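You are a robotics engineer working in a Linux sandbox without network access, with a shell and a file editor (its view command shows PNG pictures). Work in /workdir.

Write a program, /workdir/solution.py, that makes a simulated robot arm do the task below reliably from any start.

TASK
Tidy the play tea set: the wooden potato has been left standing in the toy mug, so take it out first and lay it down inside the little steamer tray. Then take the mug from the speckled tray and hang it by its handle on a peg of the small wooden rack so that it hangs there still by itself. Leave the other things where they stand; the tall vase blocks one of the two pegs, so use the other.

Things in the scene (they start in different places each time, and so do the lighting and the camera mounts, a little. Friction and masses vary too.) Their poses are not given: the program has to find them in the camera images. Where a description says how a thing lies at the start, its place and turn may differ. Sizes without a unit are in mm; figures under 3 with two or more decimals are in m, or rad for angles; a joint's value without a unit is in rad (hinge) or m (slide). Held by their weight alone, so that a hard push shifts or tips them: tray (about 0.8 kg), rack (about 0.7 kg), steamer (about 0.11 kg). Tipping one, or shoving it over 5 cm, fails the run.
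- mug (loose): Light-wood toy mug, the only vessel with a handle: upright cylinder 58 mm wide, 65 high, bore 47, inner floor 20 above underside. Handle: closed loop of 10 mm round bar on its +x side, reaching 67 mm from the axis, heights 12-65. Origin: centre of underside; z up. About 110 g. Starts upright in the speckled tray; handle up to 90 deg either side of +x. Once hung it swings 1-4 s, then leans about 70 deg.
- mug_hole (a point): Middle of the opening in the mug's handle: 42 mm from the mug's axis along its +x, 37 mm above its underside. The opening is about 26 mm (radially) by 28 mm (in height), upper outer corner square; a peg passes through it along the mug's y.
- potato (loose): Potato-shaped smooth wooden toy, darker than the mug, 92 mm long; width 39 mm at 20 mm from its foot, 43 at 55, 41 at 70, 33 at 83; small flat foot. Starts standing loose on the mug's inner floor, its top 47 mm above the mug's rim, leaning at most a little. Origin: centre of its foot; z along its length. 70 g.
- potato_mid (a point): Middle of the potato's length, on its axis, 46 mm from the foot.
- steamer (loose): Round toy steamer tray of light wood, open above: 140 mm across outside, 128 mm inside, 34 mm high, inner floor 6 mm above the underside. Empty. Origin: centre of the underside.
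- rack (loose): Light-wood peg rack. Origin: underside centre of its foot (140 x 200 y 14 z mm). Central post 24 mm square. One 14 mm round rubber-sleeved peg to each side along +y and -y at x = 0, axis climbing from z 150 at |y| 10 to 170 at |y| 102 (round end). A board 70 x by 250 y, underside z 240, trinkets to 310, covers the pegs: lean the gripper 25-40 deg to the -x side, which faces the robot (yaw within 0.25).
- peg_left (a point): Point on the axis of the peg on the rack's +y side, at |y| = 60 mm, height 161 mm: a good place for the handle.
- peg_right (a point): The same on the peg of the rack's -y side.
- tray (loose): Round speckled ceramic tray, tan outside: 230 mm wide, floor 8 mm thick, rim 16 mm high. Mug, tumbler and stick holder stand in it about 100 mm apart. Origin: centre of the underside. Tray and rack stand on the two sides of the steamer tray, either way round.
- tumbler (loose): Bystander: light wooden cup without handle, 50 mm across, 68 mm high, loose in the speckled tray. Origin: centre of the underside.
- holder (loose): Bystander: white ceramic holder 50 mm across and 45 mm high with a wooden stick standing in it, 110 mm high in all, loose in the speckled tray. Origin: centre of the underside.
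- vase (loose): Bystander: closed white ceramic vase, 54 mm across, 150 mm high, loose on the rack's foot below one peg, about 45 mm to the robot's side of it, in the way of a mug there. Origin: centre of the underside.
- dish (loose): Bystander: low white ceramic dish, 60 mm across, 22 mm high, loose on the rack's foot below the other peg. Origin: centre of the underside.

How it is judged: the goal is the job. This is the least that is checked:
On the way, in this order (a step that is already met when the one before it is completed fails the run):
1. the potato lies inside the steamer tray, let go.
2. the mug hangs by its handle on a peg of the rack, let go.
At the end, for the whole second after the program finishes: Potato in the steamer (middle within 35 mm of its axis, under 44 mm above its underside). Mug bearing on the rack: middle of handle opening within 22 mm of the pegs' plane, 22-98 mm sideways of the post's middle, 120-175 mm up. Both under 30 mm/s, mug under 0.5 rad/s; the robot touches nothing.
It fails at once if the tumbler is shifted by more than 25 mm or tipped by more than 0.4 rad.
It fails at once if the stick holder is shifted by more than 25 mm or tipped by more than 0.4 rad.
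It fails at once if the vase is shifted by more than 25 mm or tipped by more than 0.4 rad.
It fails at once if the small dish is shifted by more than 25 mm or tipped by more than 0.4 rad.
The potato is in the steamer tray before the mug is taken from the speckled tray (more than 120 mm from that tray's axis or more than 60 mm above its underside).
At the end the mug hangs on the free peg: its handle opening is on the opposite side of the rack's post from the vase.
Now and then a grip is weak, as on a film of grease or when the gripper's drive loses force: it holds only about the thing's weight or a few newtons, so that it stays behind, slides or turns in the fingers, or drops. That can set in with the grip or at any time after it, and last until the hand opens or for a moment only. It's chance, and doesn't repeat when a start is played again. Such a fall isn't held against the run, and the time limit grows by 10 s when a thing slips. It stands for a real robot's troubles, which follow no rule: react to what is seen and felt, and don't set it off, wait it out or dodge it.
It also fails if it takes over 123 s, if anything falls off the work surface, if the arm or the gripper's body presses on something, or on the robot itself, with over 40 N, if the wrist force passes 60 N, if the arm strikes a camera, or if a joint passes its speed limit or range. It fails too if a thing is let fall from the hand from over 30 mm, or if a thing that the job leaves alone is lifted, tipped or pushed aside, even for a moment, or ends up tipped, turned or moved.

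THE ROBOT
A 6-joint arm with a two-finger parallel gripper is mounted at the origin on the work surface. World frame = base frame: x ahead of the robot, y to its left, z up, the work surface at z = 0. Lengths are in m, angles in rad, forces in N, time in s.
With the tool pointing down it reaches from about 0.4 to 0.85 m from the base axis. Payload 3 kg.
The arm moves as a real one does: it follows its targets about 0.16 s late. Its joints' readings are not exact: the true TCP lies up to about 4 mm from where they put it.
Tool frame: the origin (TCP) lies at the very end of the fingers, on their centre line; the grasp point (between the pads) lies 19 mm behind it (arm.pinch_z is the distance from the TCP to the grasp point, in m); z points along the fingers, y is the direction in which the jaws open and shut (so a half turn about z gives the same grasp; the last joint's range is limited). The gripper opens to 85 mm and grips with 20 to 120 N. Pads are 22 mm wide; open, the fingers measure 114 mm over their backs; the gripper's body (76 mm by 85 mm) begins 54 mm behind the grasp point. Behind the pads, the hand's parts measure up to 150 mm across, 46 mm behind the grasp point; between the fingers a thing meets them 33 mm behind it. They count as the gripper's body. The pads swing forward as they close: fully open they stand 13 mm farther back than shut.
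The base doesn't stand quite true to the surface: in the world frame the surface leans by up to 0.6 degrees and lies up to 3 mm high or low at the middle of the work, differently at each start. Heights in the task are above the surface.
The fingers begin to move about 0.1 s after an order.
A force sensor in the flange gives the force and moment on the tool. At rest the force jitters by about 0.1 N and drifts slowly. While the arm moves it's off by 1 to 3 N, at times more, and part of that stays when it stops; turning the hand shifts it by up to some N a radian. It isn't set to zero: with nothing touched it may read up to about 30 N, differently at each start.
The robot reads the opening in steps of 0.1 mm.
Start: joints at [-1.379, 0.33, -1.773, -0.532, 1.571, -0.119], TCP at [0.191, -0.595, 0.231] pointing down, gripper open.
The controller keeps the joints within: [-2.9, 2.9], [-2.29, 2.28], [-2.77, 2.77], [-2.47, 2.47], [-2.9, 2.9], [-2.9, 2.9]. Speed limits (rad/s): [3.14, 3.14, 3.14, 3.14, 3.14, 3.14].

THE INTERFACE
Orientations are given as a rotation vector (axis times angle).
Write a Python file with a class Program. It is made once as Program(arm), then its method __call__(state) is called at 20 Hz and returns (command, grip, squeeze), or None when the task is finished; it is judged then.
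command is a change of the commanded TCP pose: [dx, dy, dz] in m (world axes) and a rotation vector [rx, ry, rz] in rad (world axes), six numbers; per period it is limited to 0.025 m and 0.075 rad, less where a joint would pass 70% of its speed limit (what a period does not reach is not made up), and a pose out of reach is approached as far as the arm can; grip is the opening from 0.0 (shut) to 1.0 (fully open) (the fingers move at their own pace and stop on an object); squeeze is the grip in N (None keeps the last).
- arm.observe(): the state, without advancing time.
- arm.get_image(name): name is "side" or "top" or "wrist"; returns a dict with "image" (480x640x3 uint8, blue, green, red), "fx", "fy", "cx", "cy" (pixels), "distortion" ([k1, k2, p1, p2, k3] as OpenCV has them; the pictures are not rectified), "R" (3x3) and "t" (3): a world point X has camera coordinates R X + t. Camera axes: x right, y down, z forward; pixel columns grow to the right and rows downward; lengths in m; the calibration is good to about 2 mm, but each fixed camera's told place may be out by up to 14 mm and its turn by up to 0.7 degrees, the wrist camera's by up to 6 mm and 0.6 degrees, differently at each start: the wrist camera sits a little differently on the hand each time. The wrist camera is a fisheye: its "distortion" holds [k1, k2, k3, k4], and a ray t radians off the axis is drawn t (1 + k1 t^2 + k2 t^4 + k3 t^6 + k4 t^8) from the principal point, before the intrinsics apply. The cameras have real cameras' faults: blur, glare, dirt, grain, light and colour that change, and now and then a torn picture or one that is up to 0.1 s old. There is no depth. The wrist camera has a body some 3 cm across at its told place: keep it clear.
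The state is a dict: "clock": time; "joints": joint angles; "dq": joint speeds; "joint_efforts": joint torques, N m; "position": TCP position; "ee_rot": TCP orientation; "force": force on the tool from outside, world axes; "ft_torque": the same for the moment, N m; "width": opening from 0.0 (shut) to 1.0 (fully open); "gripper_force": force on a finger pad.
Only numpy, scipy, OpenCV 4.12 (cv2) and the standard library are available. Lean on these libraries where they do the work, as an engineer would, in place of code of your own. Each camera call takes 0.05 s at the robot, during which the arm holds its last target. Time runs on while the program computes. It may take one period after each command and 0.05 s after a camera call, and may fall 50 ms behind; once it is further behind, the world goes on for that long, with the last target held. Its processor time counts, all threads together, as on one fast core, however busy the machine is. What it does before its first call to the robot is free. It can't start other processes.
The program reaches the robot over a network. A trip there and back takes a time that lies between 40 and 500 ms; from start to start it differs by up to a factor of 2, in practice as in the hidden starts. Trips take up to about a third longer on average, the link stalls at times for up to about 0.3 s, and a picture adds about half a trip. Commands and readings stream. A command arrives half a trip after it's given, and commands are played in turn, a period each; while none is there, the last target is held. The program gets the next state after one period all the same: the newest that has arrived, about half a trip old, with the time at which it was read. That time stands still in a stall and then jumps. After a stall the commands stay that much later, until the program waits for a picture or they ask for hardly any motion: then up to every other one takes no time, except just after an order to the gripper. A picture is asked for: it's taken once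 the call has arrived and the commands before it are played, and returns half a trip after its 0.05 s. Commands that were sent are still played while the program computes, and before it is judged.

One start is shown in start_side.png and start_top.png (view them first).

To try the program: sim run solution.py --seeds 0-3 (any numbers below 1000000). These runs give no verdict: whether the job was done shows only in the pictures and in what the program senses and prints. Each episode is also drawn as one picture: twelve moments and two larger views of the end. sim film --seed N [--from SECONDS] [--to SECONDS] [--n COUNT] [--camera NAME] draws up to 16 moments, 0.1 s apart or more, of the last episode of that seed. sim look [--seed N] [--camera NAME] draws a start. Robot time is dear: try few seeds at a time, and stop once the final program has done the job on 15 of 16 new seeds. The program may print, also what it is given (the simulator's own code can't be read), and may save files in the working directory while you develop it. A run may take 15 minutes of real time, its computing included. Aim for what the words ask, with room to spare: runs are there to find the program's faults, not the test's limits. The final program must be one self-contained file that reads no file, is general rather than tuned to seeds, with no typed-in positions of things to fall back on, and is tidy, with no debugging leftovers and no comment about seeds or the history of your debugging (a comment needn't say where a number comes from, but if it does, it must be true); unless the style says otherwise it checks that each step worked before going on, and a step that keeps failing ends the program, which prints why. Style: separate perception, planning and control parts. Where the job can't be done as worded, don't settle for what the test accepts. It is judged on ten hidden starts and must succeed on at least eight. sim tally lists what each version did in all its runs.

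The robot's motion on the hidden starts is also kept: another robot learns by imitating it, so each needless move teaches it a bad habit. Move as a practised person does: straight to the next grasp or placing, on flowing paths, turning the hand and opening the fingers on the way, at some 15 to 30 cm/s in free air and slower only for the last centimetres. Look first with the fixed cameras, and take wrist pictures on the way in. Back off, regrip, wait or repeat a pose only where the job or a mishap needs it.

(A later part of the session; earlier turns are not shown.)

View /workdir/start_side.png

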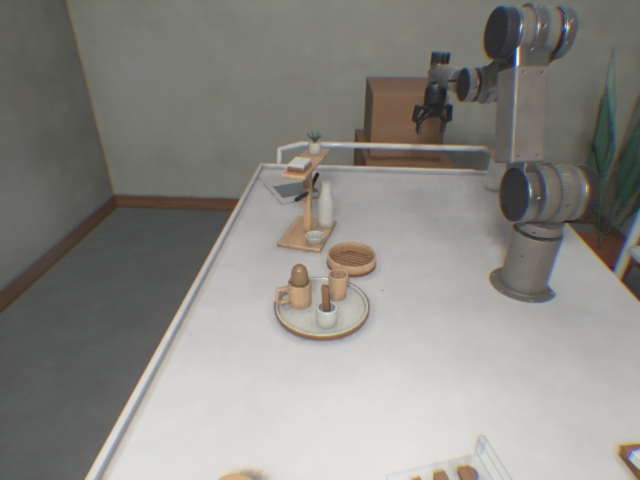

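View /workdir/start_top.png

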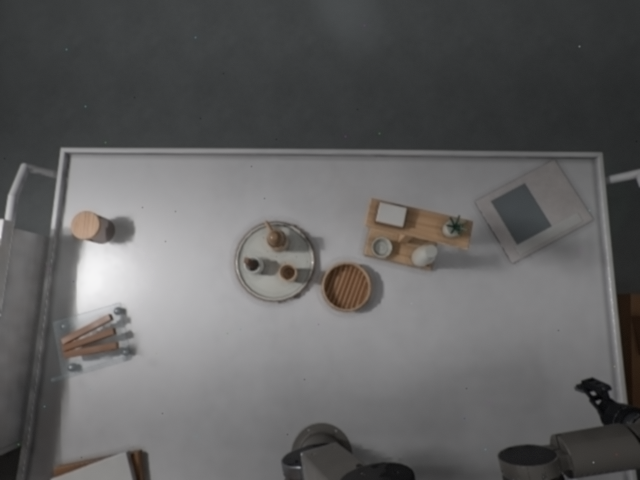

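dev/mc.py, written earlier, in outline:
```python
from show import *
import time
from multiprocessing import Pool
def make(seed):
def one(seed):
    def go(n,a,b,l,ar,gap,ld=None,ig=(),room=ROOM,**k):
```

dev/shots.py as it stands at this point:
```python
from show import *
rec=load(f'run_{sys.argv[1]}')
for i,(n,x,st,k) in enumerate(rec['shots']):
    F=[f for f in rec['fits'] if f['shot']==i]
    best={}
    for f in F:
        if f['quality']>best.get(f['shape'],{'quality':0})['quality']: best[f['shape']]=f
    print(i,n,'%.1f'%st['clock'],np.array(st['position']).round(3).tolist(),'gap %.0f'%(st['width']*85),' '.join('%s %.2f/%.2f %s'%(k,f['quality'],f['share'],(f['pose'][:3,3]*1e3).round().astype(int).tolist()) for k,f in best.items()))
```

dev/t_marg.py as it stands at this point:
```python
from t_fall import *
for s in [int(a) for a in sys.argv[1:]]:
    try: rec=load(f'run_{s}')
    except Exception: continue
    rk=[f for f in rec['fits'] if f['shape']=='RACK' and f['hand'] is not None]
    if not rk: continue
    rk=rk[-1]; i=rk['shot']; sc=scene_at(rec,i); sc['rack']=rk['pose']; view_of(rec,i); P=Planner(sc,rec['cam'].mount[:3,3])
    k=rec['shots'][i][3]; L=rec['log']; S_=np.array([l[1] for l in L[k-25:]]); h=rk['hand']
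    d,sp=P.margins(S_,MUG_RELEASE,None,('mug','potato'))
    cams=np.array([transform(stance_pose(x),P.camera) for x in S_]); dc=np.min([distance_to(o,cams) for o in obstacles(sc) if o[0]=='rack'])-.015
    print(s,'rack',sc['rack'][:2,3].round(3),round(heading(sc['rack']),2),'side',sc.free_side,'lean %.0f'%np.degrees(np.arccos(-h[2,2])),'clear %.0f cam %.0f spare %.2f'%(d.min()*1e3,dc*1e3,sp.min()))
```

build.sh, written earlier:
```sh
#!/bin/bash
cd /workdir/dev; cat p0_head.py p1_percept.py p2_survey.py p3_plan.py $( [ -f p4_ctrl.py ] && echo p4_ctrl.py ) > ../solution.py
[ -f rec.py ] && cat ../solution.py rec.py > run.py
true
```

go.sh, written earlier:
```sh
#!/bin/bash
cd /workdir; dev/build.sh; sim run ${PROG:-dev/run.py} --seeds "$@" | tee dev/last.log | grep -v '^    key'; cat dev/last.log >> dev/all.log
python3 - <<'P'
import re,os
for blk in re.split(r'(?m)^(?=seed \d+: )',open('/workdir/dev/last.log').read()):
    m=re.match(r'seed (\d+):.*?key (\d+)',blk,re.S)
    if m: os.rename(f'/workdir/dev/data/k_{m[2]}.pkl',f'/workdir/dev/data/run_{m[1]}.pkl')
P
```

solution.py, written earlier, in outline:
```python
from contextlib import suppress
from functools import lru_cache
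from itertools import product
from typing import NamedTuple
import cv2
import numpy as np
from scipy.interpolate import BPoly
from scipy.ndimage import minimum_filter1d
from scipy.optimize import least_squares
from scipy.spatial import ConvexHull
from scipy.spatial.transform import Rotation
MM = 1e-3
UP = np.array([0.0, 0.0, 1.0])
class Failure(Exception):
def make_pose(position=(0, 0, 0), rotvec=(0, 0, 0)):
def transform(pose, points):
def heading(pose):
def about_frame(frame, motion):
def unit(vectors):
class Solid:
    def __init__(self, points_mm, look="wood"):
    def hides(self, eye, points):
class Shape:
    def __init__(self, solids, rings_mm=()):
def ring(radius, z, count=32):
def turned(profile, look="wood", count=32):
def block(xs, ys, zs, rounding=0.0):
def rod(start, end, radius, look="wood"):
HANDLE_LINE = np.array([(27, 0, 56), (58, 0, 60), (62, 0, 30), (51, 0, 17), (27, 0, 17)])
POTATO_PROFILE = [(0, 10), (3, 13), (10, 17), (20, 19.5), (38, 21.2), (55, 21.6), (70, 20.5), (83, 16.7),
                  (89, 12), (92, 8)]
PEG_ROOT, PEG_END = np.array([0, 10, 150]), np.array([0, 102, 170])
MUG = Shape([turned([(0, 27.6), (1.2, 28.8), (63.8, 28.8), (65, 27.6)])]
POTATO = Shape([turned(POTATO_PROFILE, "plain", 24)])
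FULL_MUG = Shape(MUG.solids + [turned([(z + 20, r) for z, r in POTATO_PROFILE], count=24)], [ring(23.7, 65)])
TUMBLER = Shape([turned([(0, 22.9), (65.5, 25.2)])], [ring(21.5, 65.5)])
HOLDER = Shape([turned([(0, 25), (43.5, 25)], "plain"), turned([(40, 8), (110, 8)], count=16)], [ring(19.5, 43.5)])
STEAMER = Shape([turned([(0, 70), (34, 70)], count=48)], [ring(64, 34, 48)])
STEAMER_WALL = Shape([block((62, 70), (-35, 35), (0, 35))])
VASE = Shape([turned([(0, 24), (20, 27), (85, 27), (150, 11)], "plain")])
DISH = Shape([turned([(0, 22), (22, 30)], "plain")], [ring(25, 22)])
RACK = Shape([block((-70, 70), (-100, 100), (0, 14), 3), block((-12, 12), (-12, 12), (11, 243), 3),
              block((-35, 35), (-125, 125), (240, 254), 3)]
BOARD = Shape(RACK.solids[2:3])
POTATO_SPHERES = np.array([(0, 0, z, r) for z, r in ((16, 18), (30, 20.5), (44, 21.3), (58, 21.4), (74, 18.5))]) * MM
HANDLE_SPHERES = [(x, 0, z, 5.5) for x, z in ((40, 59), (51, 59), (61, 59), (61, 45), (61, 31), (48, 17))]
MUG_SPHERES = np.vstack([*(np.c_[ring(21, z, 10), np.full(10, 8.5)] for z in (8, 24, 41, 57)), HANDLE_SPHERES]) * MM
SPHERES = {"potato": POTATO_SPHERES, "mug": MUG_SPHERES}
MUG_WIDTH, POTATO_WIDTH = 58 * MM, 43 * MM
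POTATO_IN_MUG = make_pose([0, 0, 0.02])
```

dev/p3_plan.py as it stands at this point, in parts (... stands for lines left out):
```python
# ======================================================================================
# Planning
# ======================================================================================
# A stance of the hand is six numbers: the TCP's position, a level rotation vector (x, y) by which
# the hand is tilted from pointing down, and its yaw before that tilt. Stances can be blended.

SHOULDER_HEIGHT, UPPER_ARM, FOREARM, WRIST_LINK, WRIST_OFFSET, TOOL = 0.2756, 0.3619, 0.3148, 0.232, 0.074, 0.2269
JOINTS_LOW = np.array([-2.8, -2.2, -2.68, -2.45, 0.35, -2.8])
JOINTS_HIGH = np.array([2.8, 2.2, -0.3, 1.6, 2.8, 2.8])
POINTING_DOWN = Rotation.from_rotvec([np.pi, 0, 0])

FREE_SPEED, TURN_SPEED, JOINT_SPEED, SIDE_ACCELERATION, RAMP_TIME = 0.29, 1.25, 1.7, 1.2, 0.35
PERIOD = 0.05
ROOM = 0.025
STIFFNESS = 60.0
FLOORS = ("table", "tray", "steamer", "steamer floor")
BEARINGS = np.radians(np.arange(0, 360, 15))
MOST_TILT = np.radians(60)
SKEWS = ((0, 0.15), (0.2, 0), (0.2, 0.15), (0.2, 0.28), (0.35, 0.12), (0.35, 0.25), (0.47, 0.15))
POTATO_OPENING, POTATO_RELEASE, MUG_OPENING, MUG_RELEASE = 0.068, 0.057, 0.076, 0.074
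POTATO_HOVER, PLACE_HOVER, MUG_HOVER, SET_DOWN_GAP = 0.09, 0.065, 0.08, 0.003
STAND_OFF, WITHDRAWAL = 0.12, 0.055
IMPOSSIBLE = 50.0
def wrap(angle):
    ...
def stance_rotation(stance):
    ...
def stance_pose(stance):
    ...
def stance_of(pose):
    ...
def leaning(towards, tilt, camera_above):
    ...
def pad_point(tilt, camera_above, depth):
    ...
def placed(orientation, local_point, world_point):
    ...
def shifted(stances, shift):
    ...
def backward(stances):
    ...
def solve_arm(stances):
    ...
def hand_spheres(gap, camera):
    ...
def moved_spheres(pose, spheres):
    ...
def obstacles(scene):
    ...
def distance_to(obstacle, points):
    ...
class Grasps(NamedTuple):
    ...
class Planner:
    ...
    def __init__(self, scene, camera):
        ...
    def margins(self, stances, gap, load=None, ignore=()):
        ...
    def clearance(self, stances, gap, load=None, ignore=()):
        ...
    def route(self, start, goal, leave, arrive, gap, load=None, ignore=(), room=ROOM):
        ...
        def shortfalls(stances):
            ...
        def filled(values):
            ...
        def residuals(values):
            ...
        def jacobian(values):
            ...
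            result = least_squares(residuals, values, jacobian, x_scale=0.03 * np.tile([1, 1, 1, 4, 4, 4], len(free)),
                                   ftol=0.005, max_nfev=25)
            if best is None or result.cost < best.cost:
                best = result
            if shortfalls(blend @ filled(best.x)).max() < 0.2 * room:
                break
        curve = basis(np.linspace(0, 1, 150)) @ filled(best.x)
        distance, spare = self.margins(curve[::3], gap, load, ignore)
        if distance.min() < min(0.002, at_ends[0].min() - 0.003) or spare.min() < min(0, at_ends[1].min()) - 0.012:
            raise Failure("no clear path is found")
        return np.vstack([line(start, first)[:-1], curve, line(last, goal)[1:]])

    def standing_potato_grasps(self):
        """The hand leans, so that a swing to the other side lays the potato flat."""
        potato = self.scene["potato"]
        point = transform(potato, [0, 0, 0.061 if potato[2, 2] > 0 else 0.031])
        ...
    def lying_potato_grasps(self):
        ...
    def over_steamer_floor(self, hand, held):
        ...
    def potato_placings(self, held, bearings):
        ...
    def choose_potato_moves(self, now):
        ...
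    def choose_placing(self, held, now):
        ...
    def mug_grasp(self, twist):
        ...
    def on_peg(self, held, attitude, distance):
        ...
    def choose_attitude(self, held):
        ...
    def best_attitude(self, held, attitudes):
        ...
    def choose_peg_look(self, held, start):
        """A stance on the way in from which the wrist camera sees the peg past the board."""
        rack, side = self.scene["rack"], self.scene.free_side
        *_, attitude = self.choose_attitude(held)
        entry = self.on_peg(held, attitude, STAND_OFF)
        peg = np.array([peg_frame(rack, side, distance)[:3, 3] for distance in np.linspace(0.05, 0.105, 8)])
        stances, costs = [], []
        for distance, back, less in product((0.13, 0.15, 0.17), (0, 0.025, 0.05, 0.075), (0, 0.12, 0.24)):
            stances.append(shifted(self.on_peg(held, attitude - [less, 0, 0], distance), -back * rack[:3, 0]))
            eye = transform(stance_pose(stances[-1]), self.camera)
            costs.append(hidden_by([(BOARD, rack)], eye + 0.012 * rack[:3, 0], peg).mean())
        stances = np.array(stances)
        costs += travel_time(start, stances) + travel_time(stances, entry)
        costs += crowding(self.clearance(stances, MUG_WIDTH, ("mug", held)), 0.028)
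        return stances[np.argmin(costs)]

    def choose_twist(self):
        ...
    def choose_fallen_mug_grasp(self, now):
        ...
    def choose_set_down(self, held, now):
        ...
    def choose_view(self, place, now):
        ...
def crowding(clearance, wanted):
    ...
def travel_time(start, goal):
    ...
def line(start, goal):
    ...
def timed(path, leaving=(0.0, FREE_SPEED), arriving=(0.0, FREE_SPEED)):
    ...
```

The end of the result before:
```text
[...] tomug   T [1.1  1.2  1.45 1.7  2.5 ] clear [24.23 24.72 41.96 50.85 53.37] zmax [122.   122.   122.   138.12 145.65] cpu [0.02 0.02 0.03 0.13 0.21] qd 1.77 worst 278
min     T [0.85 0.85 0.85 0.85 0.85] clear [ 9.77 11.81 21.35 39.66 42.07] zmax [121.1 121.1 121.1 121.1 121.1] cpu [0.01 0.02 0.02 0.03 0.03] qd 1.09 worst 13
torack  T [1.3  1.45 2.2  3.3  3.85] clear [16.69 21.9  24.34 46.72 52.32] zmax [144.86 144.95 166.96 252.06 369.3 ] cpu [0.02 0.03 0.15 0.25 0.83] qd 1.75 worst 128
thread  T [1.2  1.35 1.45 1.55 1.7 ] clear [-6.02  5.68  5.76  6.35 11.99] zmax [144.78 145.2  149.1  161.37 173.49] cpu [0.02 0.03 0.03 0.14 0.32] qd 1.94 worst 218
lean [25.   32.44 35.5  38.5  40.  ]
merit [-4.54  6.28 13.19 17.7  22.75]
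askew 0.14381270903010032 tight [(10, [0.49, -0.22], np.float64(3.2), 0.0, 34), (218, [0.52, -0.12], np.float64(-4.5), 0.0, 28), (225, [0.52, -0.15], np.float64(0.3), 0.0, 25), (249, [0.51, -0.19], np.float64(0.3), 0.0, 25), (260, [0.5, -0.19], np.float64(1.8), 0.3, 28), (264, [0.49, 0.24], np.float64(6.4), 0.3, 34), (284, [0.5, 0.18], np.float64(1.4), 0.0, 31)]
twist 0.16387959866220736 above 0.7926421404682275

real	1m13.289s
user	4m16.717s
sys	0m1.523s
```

```bash
cd /workdir/dev; export OMP_NUM_THREADS=1 OPENBLAS_NUM_THREADS=1; cat > t_tight.py <<'P'
from mc import *
def worst(P,st,gap):
    j,arm=solve_arm(st[None]); w=np.vstack([moved_spheres(stance_pose(st),hand_spheres(gap,P.camera)),arm[0]]); O=[o for o in obstacles(P.scene) if o[0] not in('mug','potato')]
    D=np.array([distance_to(o,w[:,:3])-w[:,3] for o in O]); i,k=np.unravel_index(D.argmin(),D.shape); n=len(w)-9
    return '%s%d/%s %.1f q4 %.2f'%(O[i][0],i,'arm%d'%(k-n) if k>=n else (hand_spheres(gap,P.camera)[k,:3]*1e3).round().astype(int).tolist(),D.min()*1e3,j[0,3])
for s in (10,218,225,249,260,284,286):
    sc,P=make(s); tw=P.choose_twist(); hm=np.linalg.inv(stance_pose(P.mug_grasp(tw)))@sc['mug']; m,room,att=P.choose_attitude(hm)
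    e,f=(P.on_peg(hm,att,d) for d in (STAND_OFF,HANG_AT))
    print(s,sc['rack'][:2,3].round(3),round(heading(sc['rack']),2),sc.free_side,tw,att,round(room*1e3,1),'|',*[worst(P,x,MUG_RELEASE)+' |' for x in (e,f,shifted(f,WITHDRAWAL*backward(f)))])
P
python3 t_tight.py
```

```text
10 [ 0.49 -0.22] 0.17 1 0.0 [0.59 0.47 0.15] 3.2 | rack12/[71, 9, -140] 3.2 q4 -1.12 | rack11/[71, 9, -140] 4.0 q4 -0.99 | vase16/[0, 58, -57] 30.1 q4 -0.63 |
218 [ 0.52 -0.12] -0.19 -1 0.0 [0.49 0.47 0.15] -4.5 | rack14/[71, 9, -140] -4.5 q4 -2.38 | rack11/[0, 0, -115] 8.7 q4 -2.38 | rack11/[22, -26, -89] 23.4 q4 -2.25 |
225 [ 0.52 -0.15] 0.04 1 0.0 [0.44 0.35 0.12] 0.3 | rack11/[22, 26, -89] 3.4 q4 -1.61 | rack11/[0, 0, -115] 6.1 q4 -1.48 | rack11/[22, 26, -89] 22.5 q4 -1.14 |
249 [ 0.51 -0.19] -0.06 1 0.0 [0.44 0.35 0.12] 0.3 | rack11/[22, 26, -89] 3.4 q4 -1.66 | rack11/[0, 0, -115] 6.1 q4 -1.54 | rack11/[22, 26, -89] 22.5 q4 -1.19 |
260 [ 0.5  -0.19] -0.18 1 0.3 [0.49 0.47 0.15] 1.8 | rack11/[22, 26, -89] 2.2 q4 -1.85 | rack11/[0, 0, -115] 8.5 q4 -1.68 | rack11/[22, 26, -89] 18.3 q4 -1.30 |
284 [0.51 0.18] 0.2 -1 0.0 [0.54 0.47 0.15] 1.4 | rack14/[71, 9, -140] 1.4 q4 -2.42 | rack11/[71, 9, -140] 12.7 q4 -2.34 | rack11/[22, -26, -89] 29.5 q4 -2.16 |
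286 [0.49 0.25] -0.14 -1 0.0 [0.7  0.35 0.12] 19.2 | rack14/[71, 9, -140] 19.2 q4 -2.36 | rack10/[7, -41, -13] 21.7 q4 -2.11 | vase16/[0, -58, -57] 40.6 q4 -1.82 |
```

```bash
cd /workdir/dev; export OMP_NUM_THREADS=1 OPENBLAS_NUM_THREADS=1; cat > t_286.py <<'P'
from mc import *
import solution
sc,P=make(286); sc['potato']=make_pose(sc['steamer'][:3,3]+[0,0,.027],[0,1.57,0]); m=P.mug_grasp(P.choose_twist()); hm=np.linalg.inv(stance_pose(m))@sc['mug']; look=P.choose_peg_look(hm,m)
print(m,look,P.margins([m,look],.058,('mug',hm)),solve_arm(np.array([m,look]))[0],sc['rack'][:3,3],sc['tray'][:3,3])
orig=P.margins
def spy(s,*a):
    r=orig(s,*a)
    if len(s)==50: print('dist',(r[0]*1e3).round()[::2],'spare',r[1][::2], solve_arm(s)[0][r[1].argmin()])
    return r
P.margins=spy
try: P.route(m,look,.02*UP,NO_STEP,.058,('mug',hm))
except Failure as e: print(e)
P
python3 t_286.py
```

```text
[ 0.5  -0.23  0.04 -0.   -0.    1.46] [ 0.43  0.12  0.15 -0.46 -0.61 -0.13] (array([-0.  ,  0.01]), array([0.51, 0.03])) [[-0.56  0.64 -2.17 -1.24  1.57 -2.02]
 [ 0.42  0.9  -2.65 -2.41  0.92  0.4 ]] [0.49 0.25 0.  ] [ 0.56 -0.23  0.  ]
dist [ 16.  24.  34.  45.  47.  55.  65.  79.  94. 110. 117. 116. 115. 114. 112. 110. 106.  88.  70.  54.  41.  27.  22.  11.  10.] spare [ 0.51  0.51  0.5   0.49  0.49  0.48  0.47  0.46  0.46  0.46  0.45  0.45  0.45  0.44  0.43  0.42  0.4   0.37  0.34  0.29  0.23  0.16  0.09  0.01 -0.02] [ 0.39  0.54 -2.7  -1.99  0.96  0.35]
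no clear path is found
```

```bash
cd /workdir/dev; export OMP_NUM_THREADS=1 OPENBLAS_NUM_THREADS=1; python3 - <<'P'
def sub(path, old, new):
    s=open(path).read(); assert s.count(old)==1,(path,old,s.count(old)); open(path,'w').write(s.replace(old,new))
l='p3_plan.py'
sub(l,'''        distance, spare = self.margins(curve[::3], gap, load, ignore)
        if distance.min() < min(0.002, at_ends[0].min() - 0.003) or spare.min() < min(0, at_ends[1].min()) - 0.012:
''','''        distance, joints = self.margins(curve[::3], gap, load, ignore)[0].min(), solve_arm(curve)[0]
        in_range = (np.abs(joints - np.clip(joints, JOINTS_LOW, JOINTS_HIGH)) < JOINT_RESERVE).all()
        if distance < min(0.002, at_ends[0].min() - 0.003) or not in_range:
''')
sub(l,'JOINTS_LOW = np','# The planned ranges lie inside the controller\'s; a path may stray beyond them by JOINT_RESERVE.\nJOINTS_LOW = np')
sub(l,'POINTING_DOWN = R','JOINT_RESERVE = np.array([0.05, 0.05, 0.05, 0.012, 0.05, 0.05])\nPOINTING_DOWN = R')
P
./build.sh; python3 mc.py 300 | tail -14 | cut -c1-150; ./go.sh 111; python3 shots.py 111 | tail -n +7; cd ..; sim tally | tail -1; time sim look --seed 200 --camera top
```

```text
hover   T [1.55 1.85 3.2  3.9  4.1 ] clear [ 41.89  43.3   45.02  88.4  113.65] zmax [230.75 230.8  230.98 298.91 332.7 ] cpu [0.01 0.01 0.08 0.15 0.1
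in      T [0.85 0.85 0.85 0.95 1.  ] clear [ 5.85 10.2  12.81 12.81 12.81] zmax [137.79 137.79 137.9  147.56 155.36] cpu [0.02 0.02 0.03 0.03 0.1 ] qd
carry   T [2.   2.1  2.3  2.55 2.7 ] clear [13.03 13.25 13.96 14.36 14.52] zmax [157.87 162.78 171.16 191.85 199.18] cpu [0.02 0.02 0.03 0.11 0.18] qd
down    T [0.85 0.85 0.85 0.85 0.9 ] clear [3. 3. 3. 3. 3.] zmax [82.68 82.68 82.68 85.99 88.02] cpu [0.02 0.02 0.03 0.03 0.23] qd 1.17 worst 0
tomug   T [1.1  1.2  1.45 1.7  2.5 ] clear [24.23 24.72 42.08 50.84 53.37] zmax [122.   122.   122.   138.11 145.65] cpu [0.02 0.02 0.03 0.12 0.23] qd
min     T [0.85 0.85 0.85 0.85 0.85] clear [ 9.77 11.82 21.29 39.66 42.07] zmax [121.1 121.1 121.1 121.1 121.1] cpu [0.01 0.02 0.02 0.03 0.03] qd 1.09
torack  T [1.3  1.45 2.2  3.3  3.85] clear [12.71 21.59 24.34 46.64 52.32] zmax [144.86 144.95 166.99 253.46 369.3 ] cpu [0.02 0.03 0.14 0.23 0.91] qd
thread  T [1.2  1.35 1.45 1.55 1.7 ] clear [-6.02  5.68  5.76  6.27 11.99] zmax [144.78 145.2  149.1  161.37 173.49] cpu [0.02 0.02 0.03 0.14 0.25] qd
lean [25.   32.47 35.5  38.5  40.  ]
merit [-4.54  6.35 13.2  17.75 22.75]
askew 0.14666666666666667 tight [(10, [0.49, -0.22], np.float64(3.2), 0.0, 34), (218, [0.52, -0.12], np.float64(-4.5), 0.0, 28), (225, [0.52, -0.15], 
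twist 0.16333333333333333 above 0.7933333333333333
seed 111: ran (32.64 s, 2.94 s of it while the program computed)
  peaks (forces smoothed over 0.04 s; joint_speed as a share of its limit): {'wrist_N': 9.77, 'joint_speed': 0.55}
  printed:
    [30.5] Done: the potato lies in the steamer and the mug hangs on the free peg.
seed 111 drawn, picture: /workdir/pics/film_68_111.png
1 run
6 wrist 15.1 [0.614, -0.221, 0.123] gap 76 MUG 0.82/0.81 [616, -221, 8] HOLDER 0.24/0.87 [652, -309, 8] TUMBLER 0.68/1.00 [717, -233, 8]
7 wrist 20.4 [0.446, 0.079, 0.153] gap 57 MUG 0.74/0.66 [462, 65, 125] RACK 0.78/0.20 [498, 216, -3]
8 wrist 22.8 [0.468, 0.147, 0.131] gap 57 MUG 0.72/0.54 [490, 134, 107] RACK 0.76/0.24 [499, 215, -3]
9 wrist 24.7 [0.438, 0.168, 0.172] gap 74 MUG 0.68/0.59 [509, 156, 95]
10 wrist 25.5 [0.438, 0.168, 0.172] gap 74 MUG 0.58/0.58 [519, 165, 96]
11 wrist 26.3 [0.438, 0.168, 0.172] gap 74 MUG 0.62/0.54 [528, 174, 101]
12 wrist 27.4 [0.438, 0.168, 0.172] gap 74 MUG 0.72/0.56 [525, 171, 99]
13 wrist 28.2 [0.438, 0.168, 0.172] gap 74 MUG 0.86/0.57 [522, 167, 95]
14 wrist 29.0 [0.438, 0.168, 0.172] gap 74 MUG 0.92/0.57 [522, 167, 95]
15 wrist 30.2 [0.438, 0.168, 0.172] gap 74 MUG 0.92/0.57 [522, 167, 95]
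16 wrist 31.1 [0.438, 0.168, 0.172] gap 74 
The program as it stands hasn't run.
picture: /workdir/pics/look_5.png

real	0m4.472s
user	0m0.048s
sys	0m0.004s
```

```bash
cd /workdir/dev; export OMP_NUM_THREADS=1 OPENBLAS_NUM_THREADS=1; (cd ..; sim tally | tail -3); python3 t_marg.py 111; python3 show.py 111 7 8 9 15; python3 - <<'P'
import cv2; print(cv2.imread('/workdir/pics/look_5.png').shape)
P
```

View /workdir/pics/a.png

```text
version 22, dev/run.py: 3 runs, on seeds 101,104,111; peak wrist force 10 N, highest fall 6 mm, largest shift of a thing to be left alone 18 mm
version 23, dev/run.py: 1 runs, on seeds 111; peak wrist force 10 N, highest fall 1 mm, largest shift of a thing to be left alone 0 mm
The program as it stands hasn't run.
111 rack [0.5  0.21] 0.09 side -1 lean 42 clear 8 cam 11 spare 0.04
(480, 640, 3)
```

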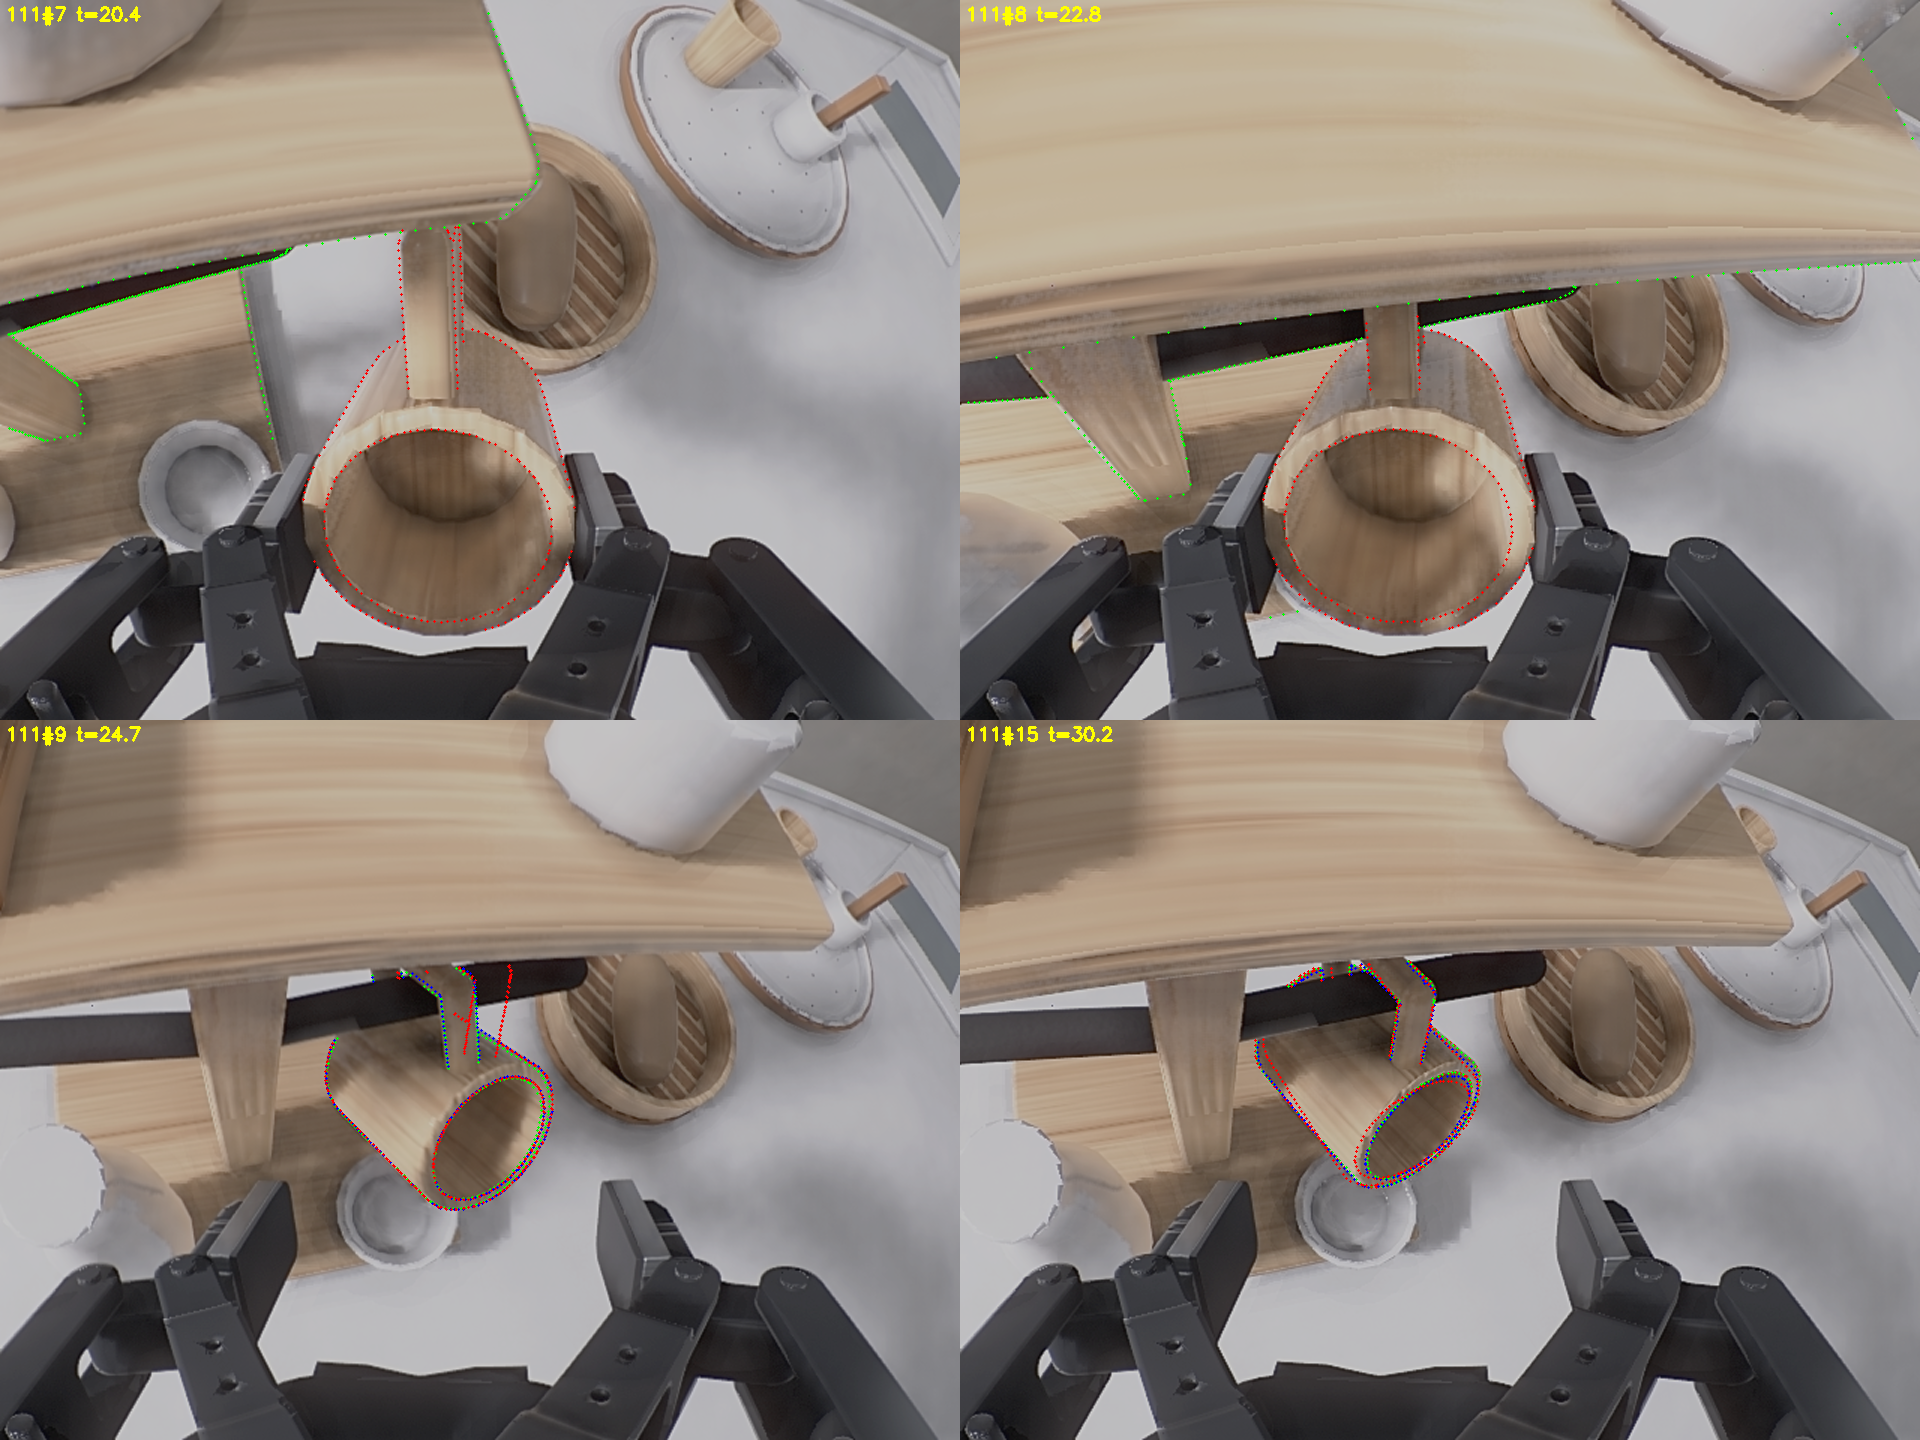

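```bash
cd /workdir/dev; export OMP_NUM_THREADS=1 OPENBLAS_NUM_THREADS=1; cat > t_look.py <<'P'
from mc import *
def f(s):
    sc,P=make(s); sc['potato']=make_pose(sc['steamer'][:3,3]+[0,0,.027],[0,1.57,0]); m=P.mug_grasp(P.choose_twist()); hm=np.linalg.inv(stance_pose(m))@sc['mug']; look=P.choose_peg_look(hm,m); rack=sc['rack']
    peg=np.array([peg_frame(rack,sc.free_side,d)[:3,3] for d in np.linspace(.05,.105,8)]); eye=transform(stance_pose(look),P.camera)
    return P.clearance(look,.058,('mug',hm))[0]*1e3,hidden_by([(BOARD,rack)],eye,peg).mean(),sc.off_peg(stance_pose(look)@hm)[1]*1e3
with Pool(4) as p: A=np.array(p.map(f,range(300)))
print('clear',np.percentile(A[:,0],[0,1,3,10,25,50]),'hidden',np.percentile(A[:,1],[50,90,97,99,100]),'out',np.percentile(A[:,2],[0,25,50,75,90,100]))
P
python3 t_look.py; python3 - <<'P'
s=open('p3_plan.py').read()
old="product((0.13, 0.15, 0.17), (0, 0.025, 0.05, 0.075), (0, 0.12, 0.24))"; assert old in s
s=s.replace(old,"product((0.13, 0.15, 0.17, 0.19), (0, 0.025, 0.05, 0.075), (0, 0.12, 0.24, 0.4))")
old="            stances.append(shifted(self.on_peg(held, attitude - [less, 0, 0], distance), -back * rack[:3, 0]))\n"; assert old in s
open('p3_plan.py','w').write(s)
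P
./build.sh; python3 t_look.py
```

```text
clear [ 8.51 13.04 18.9  27.83 29.89 29.89] hidden [0. 0. 1. 1. 1.] out [130. 130. 130. 150. 152. 170.]
clear [13.06 21.27 23.15 28.79 29.89 29.89] hidden [0.   0.   0.76 1.   1.  ] out [130. 130. 130. 150. 190. 190.]
```

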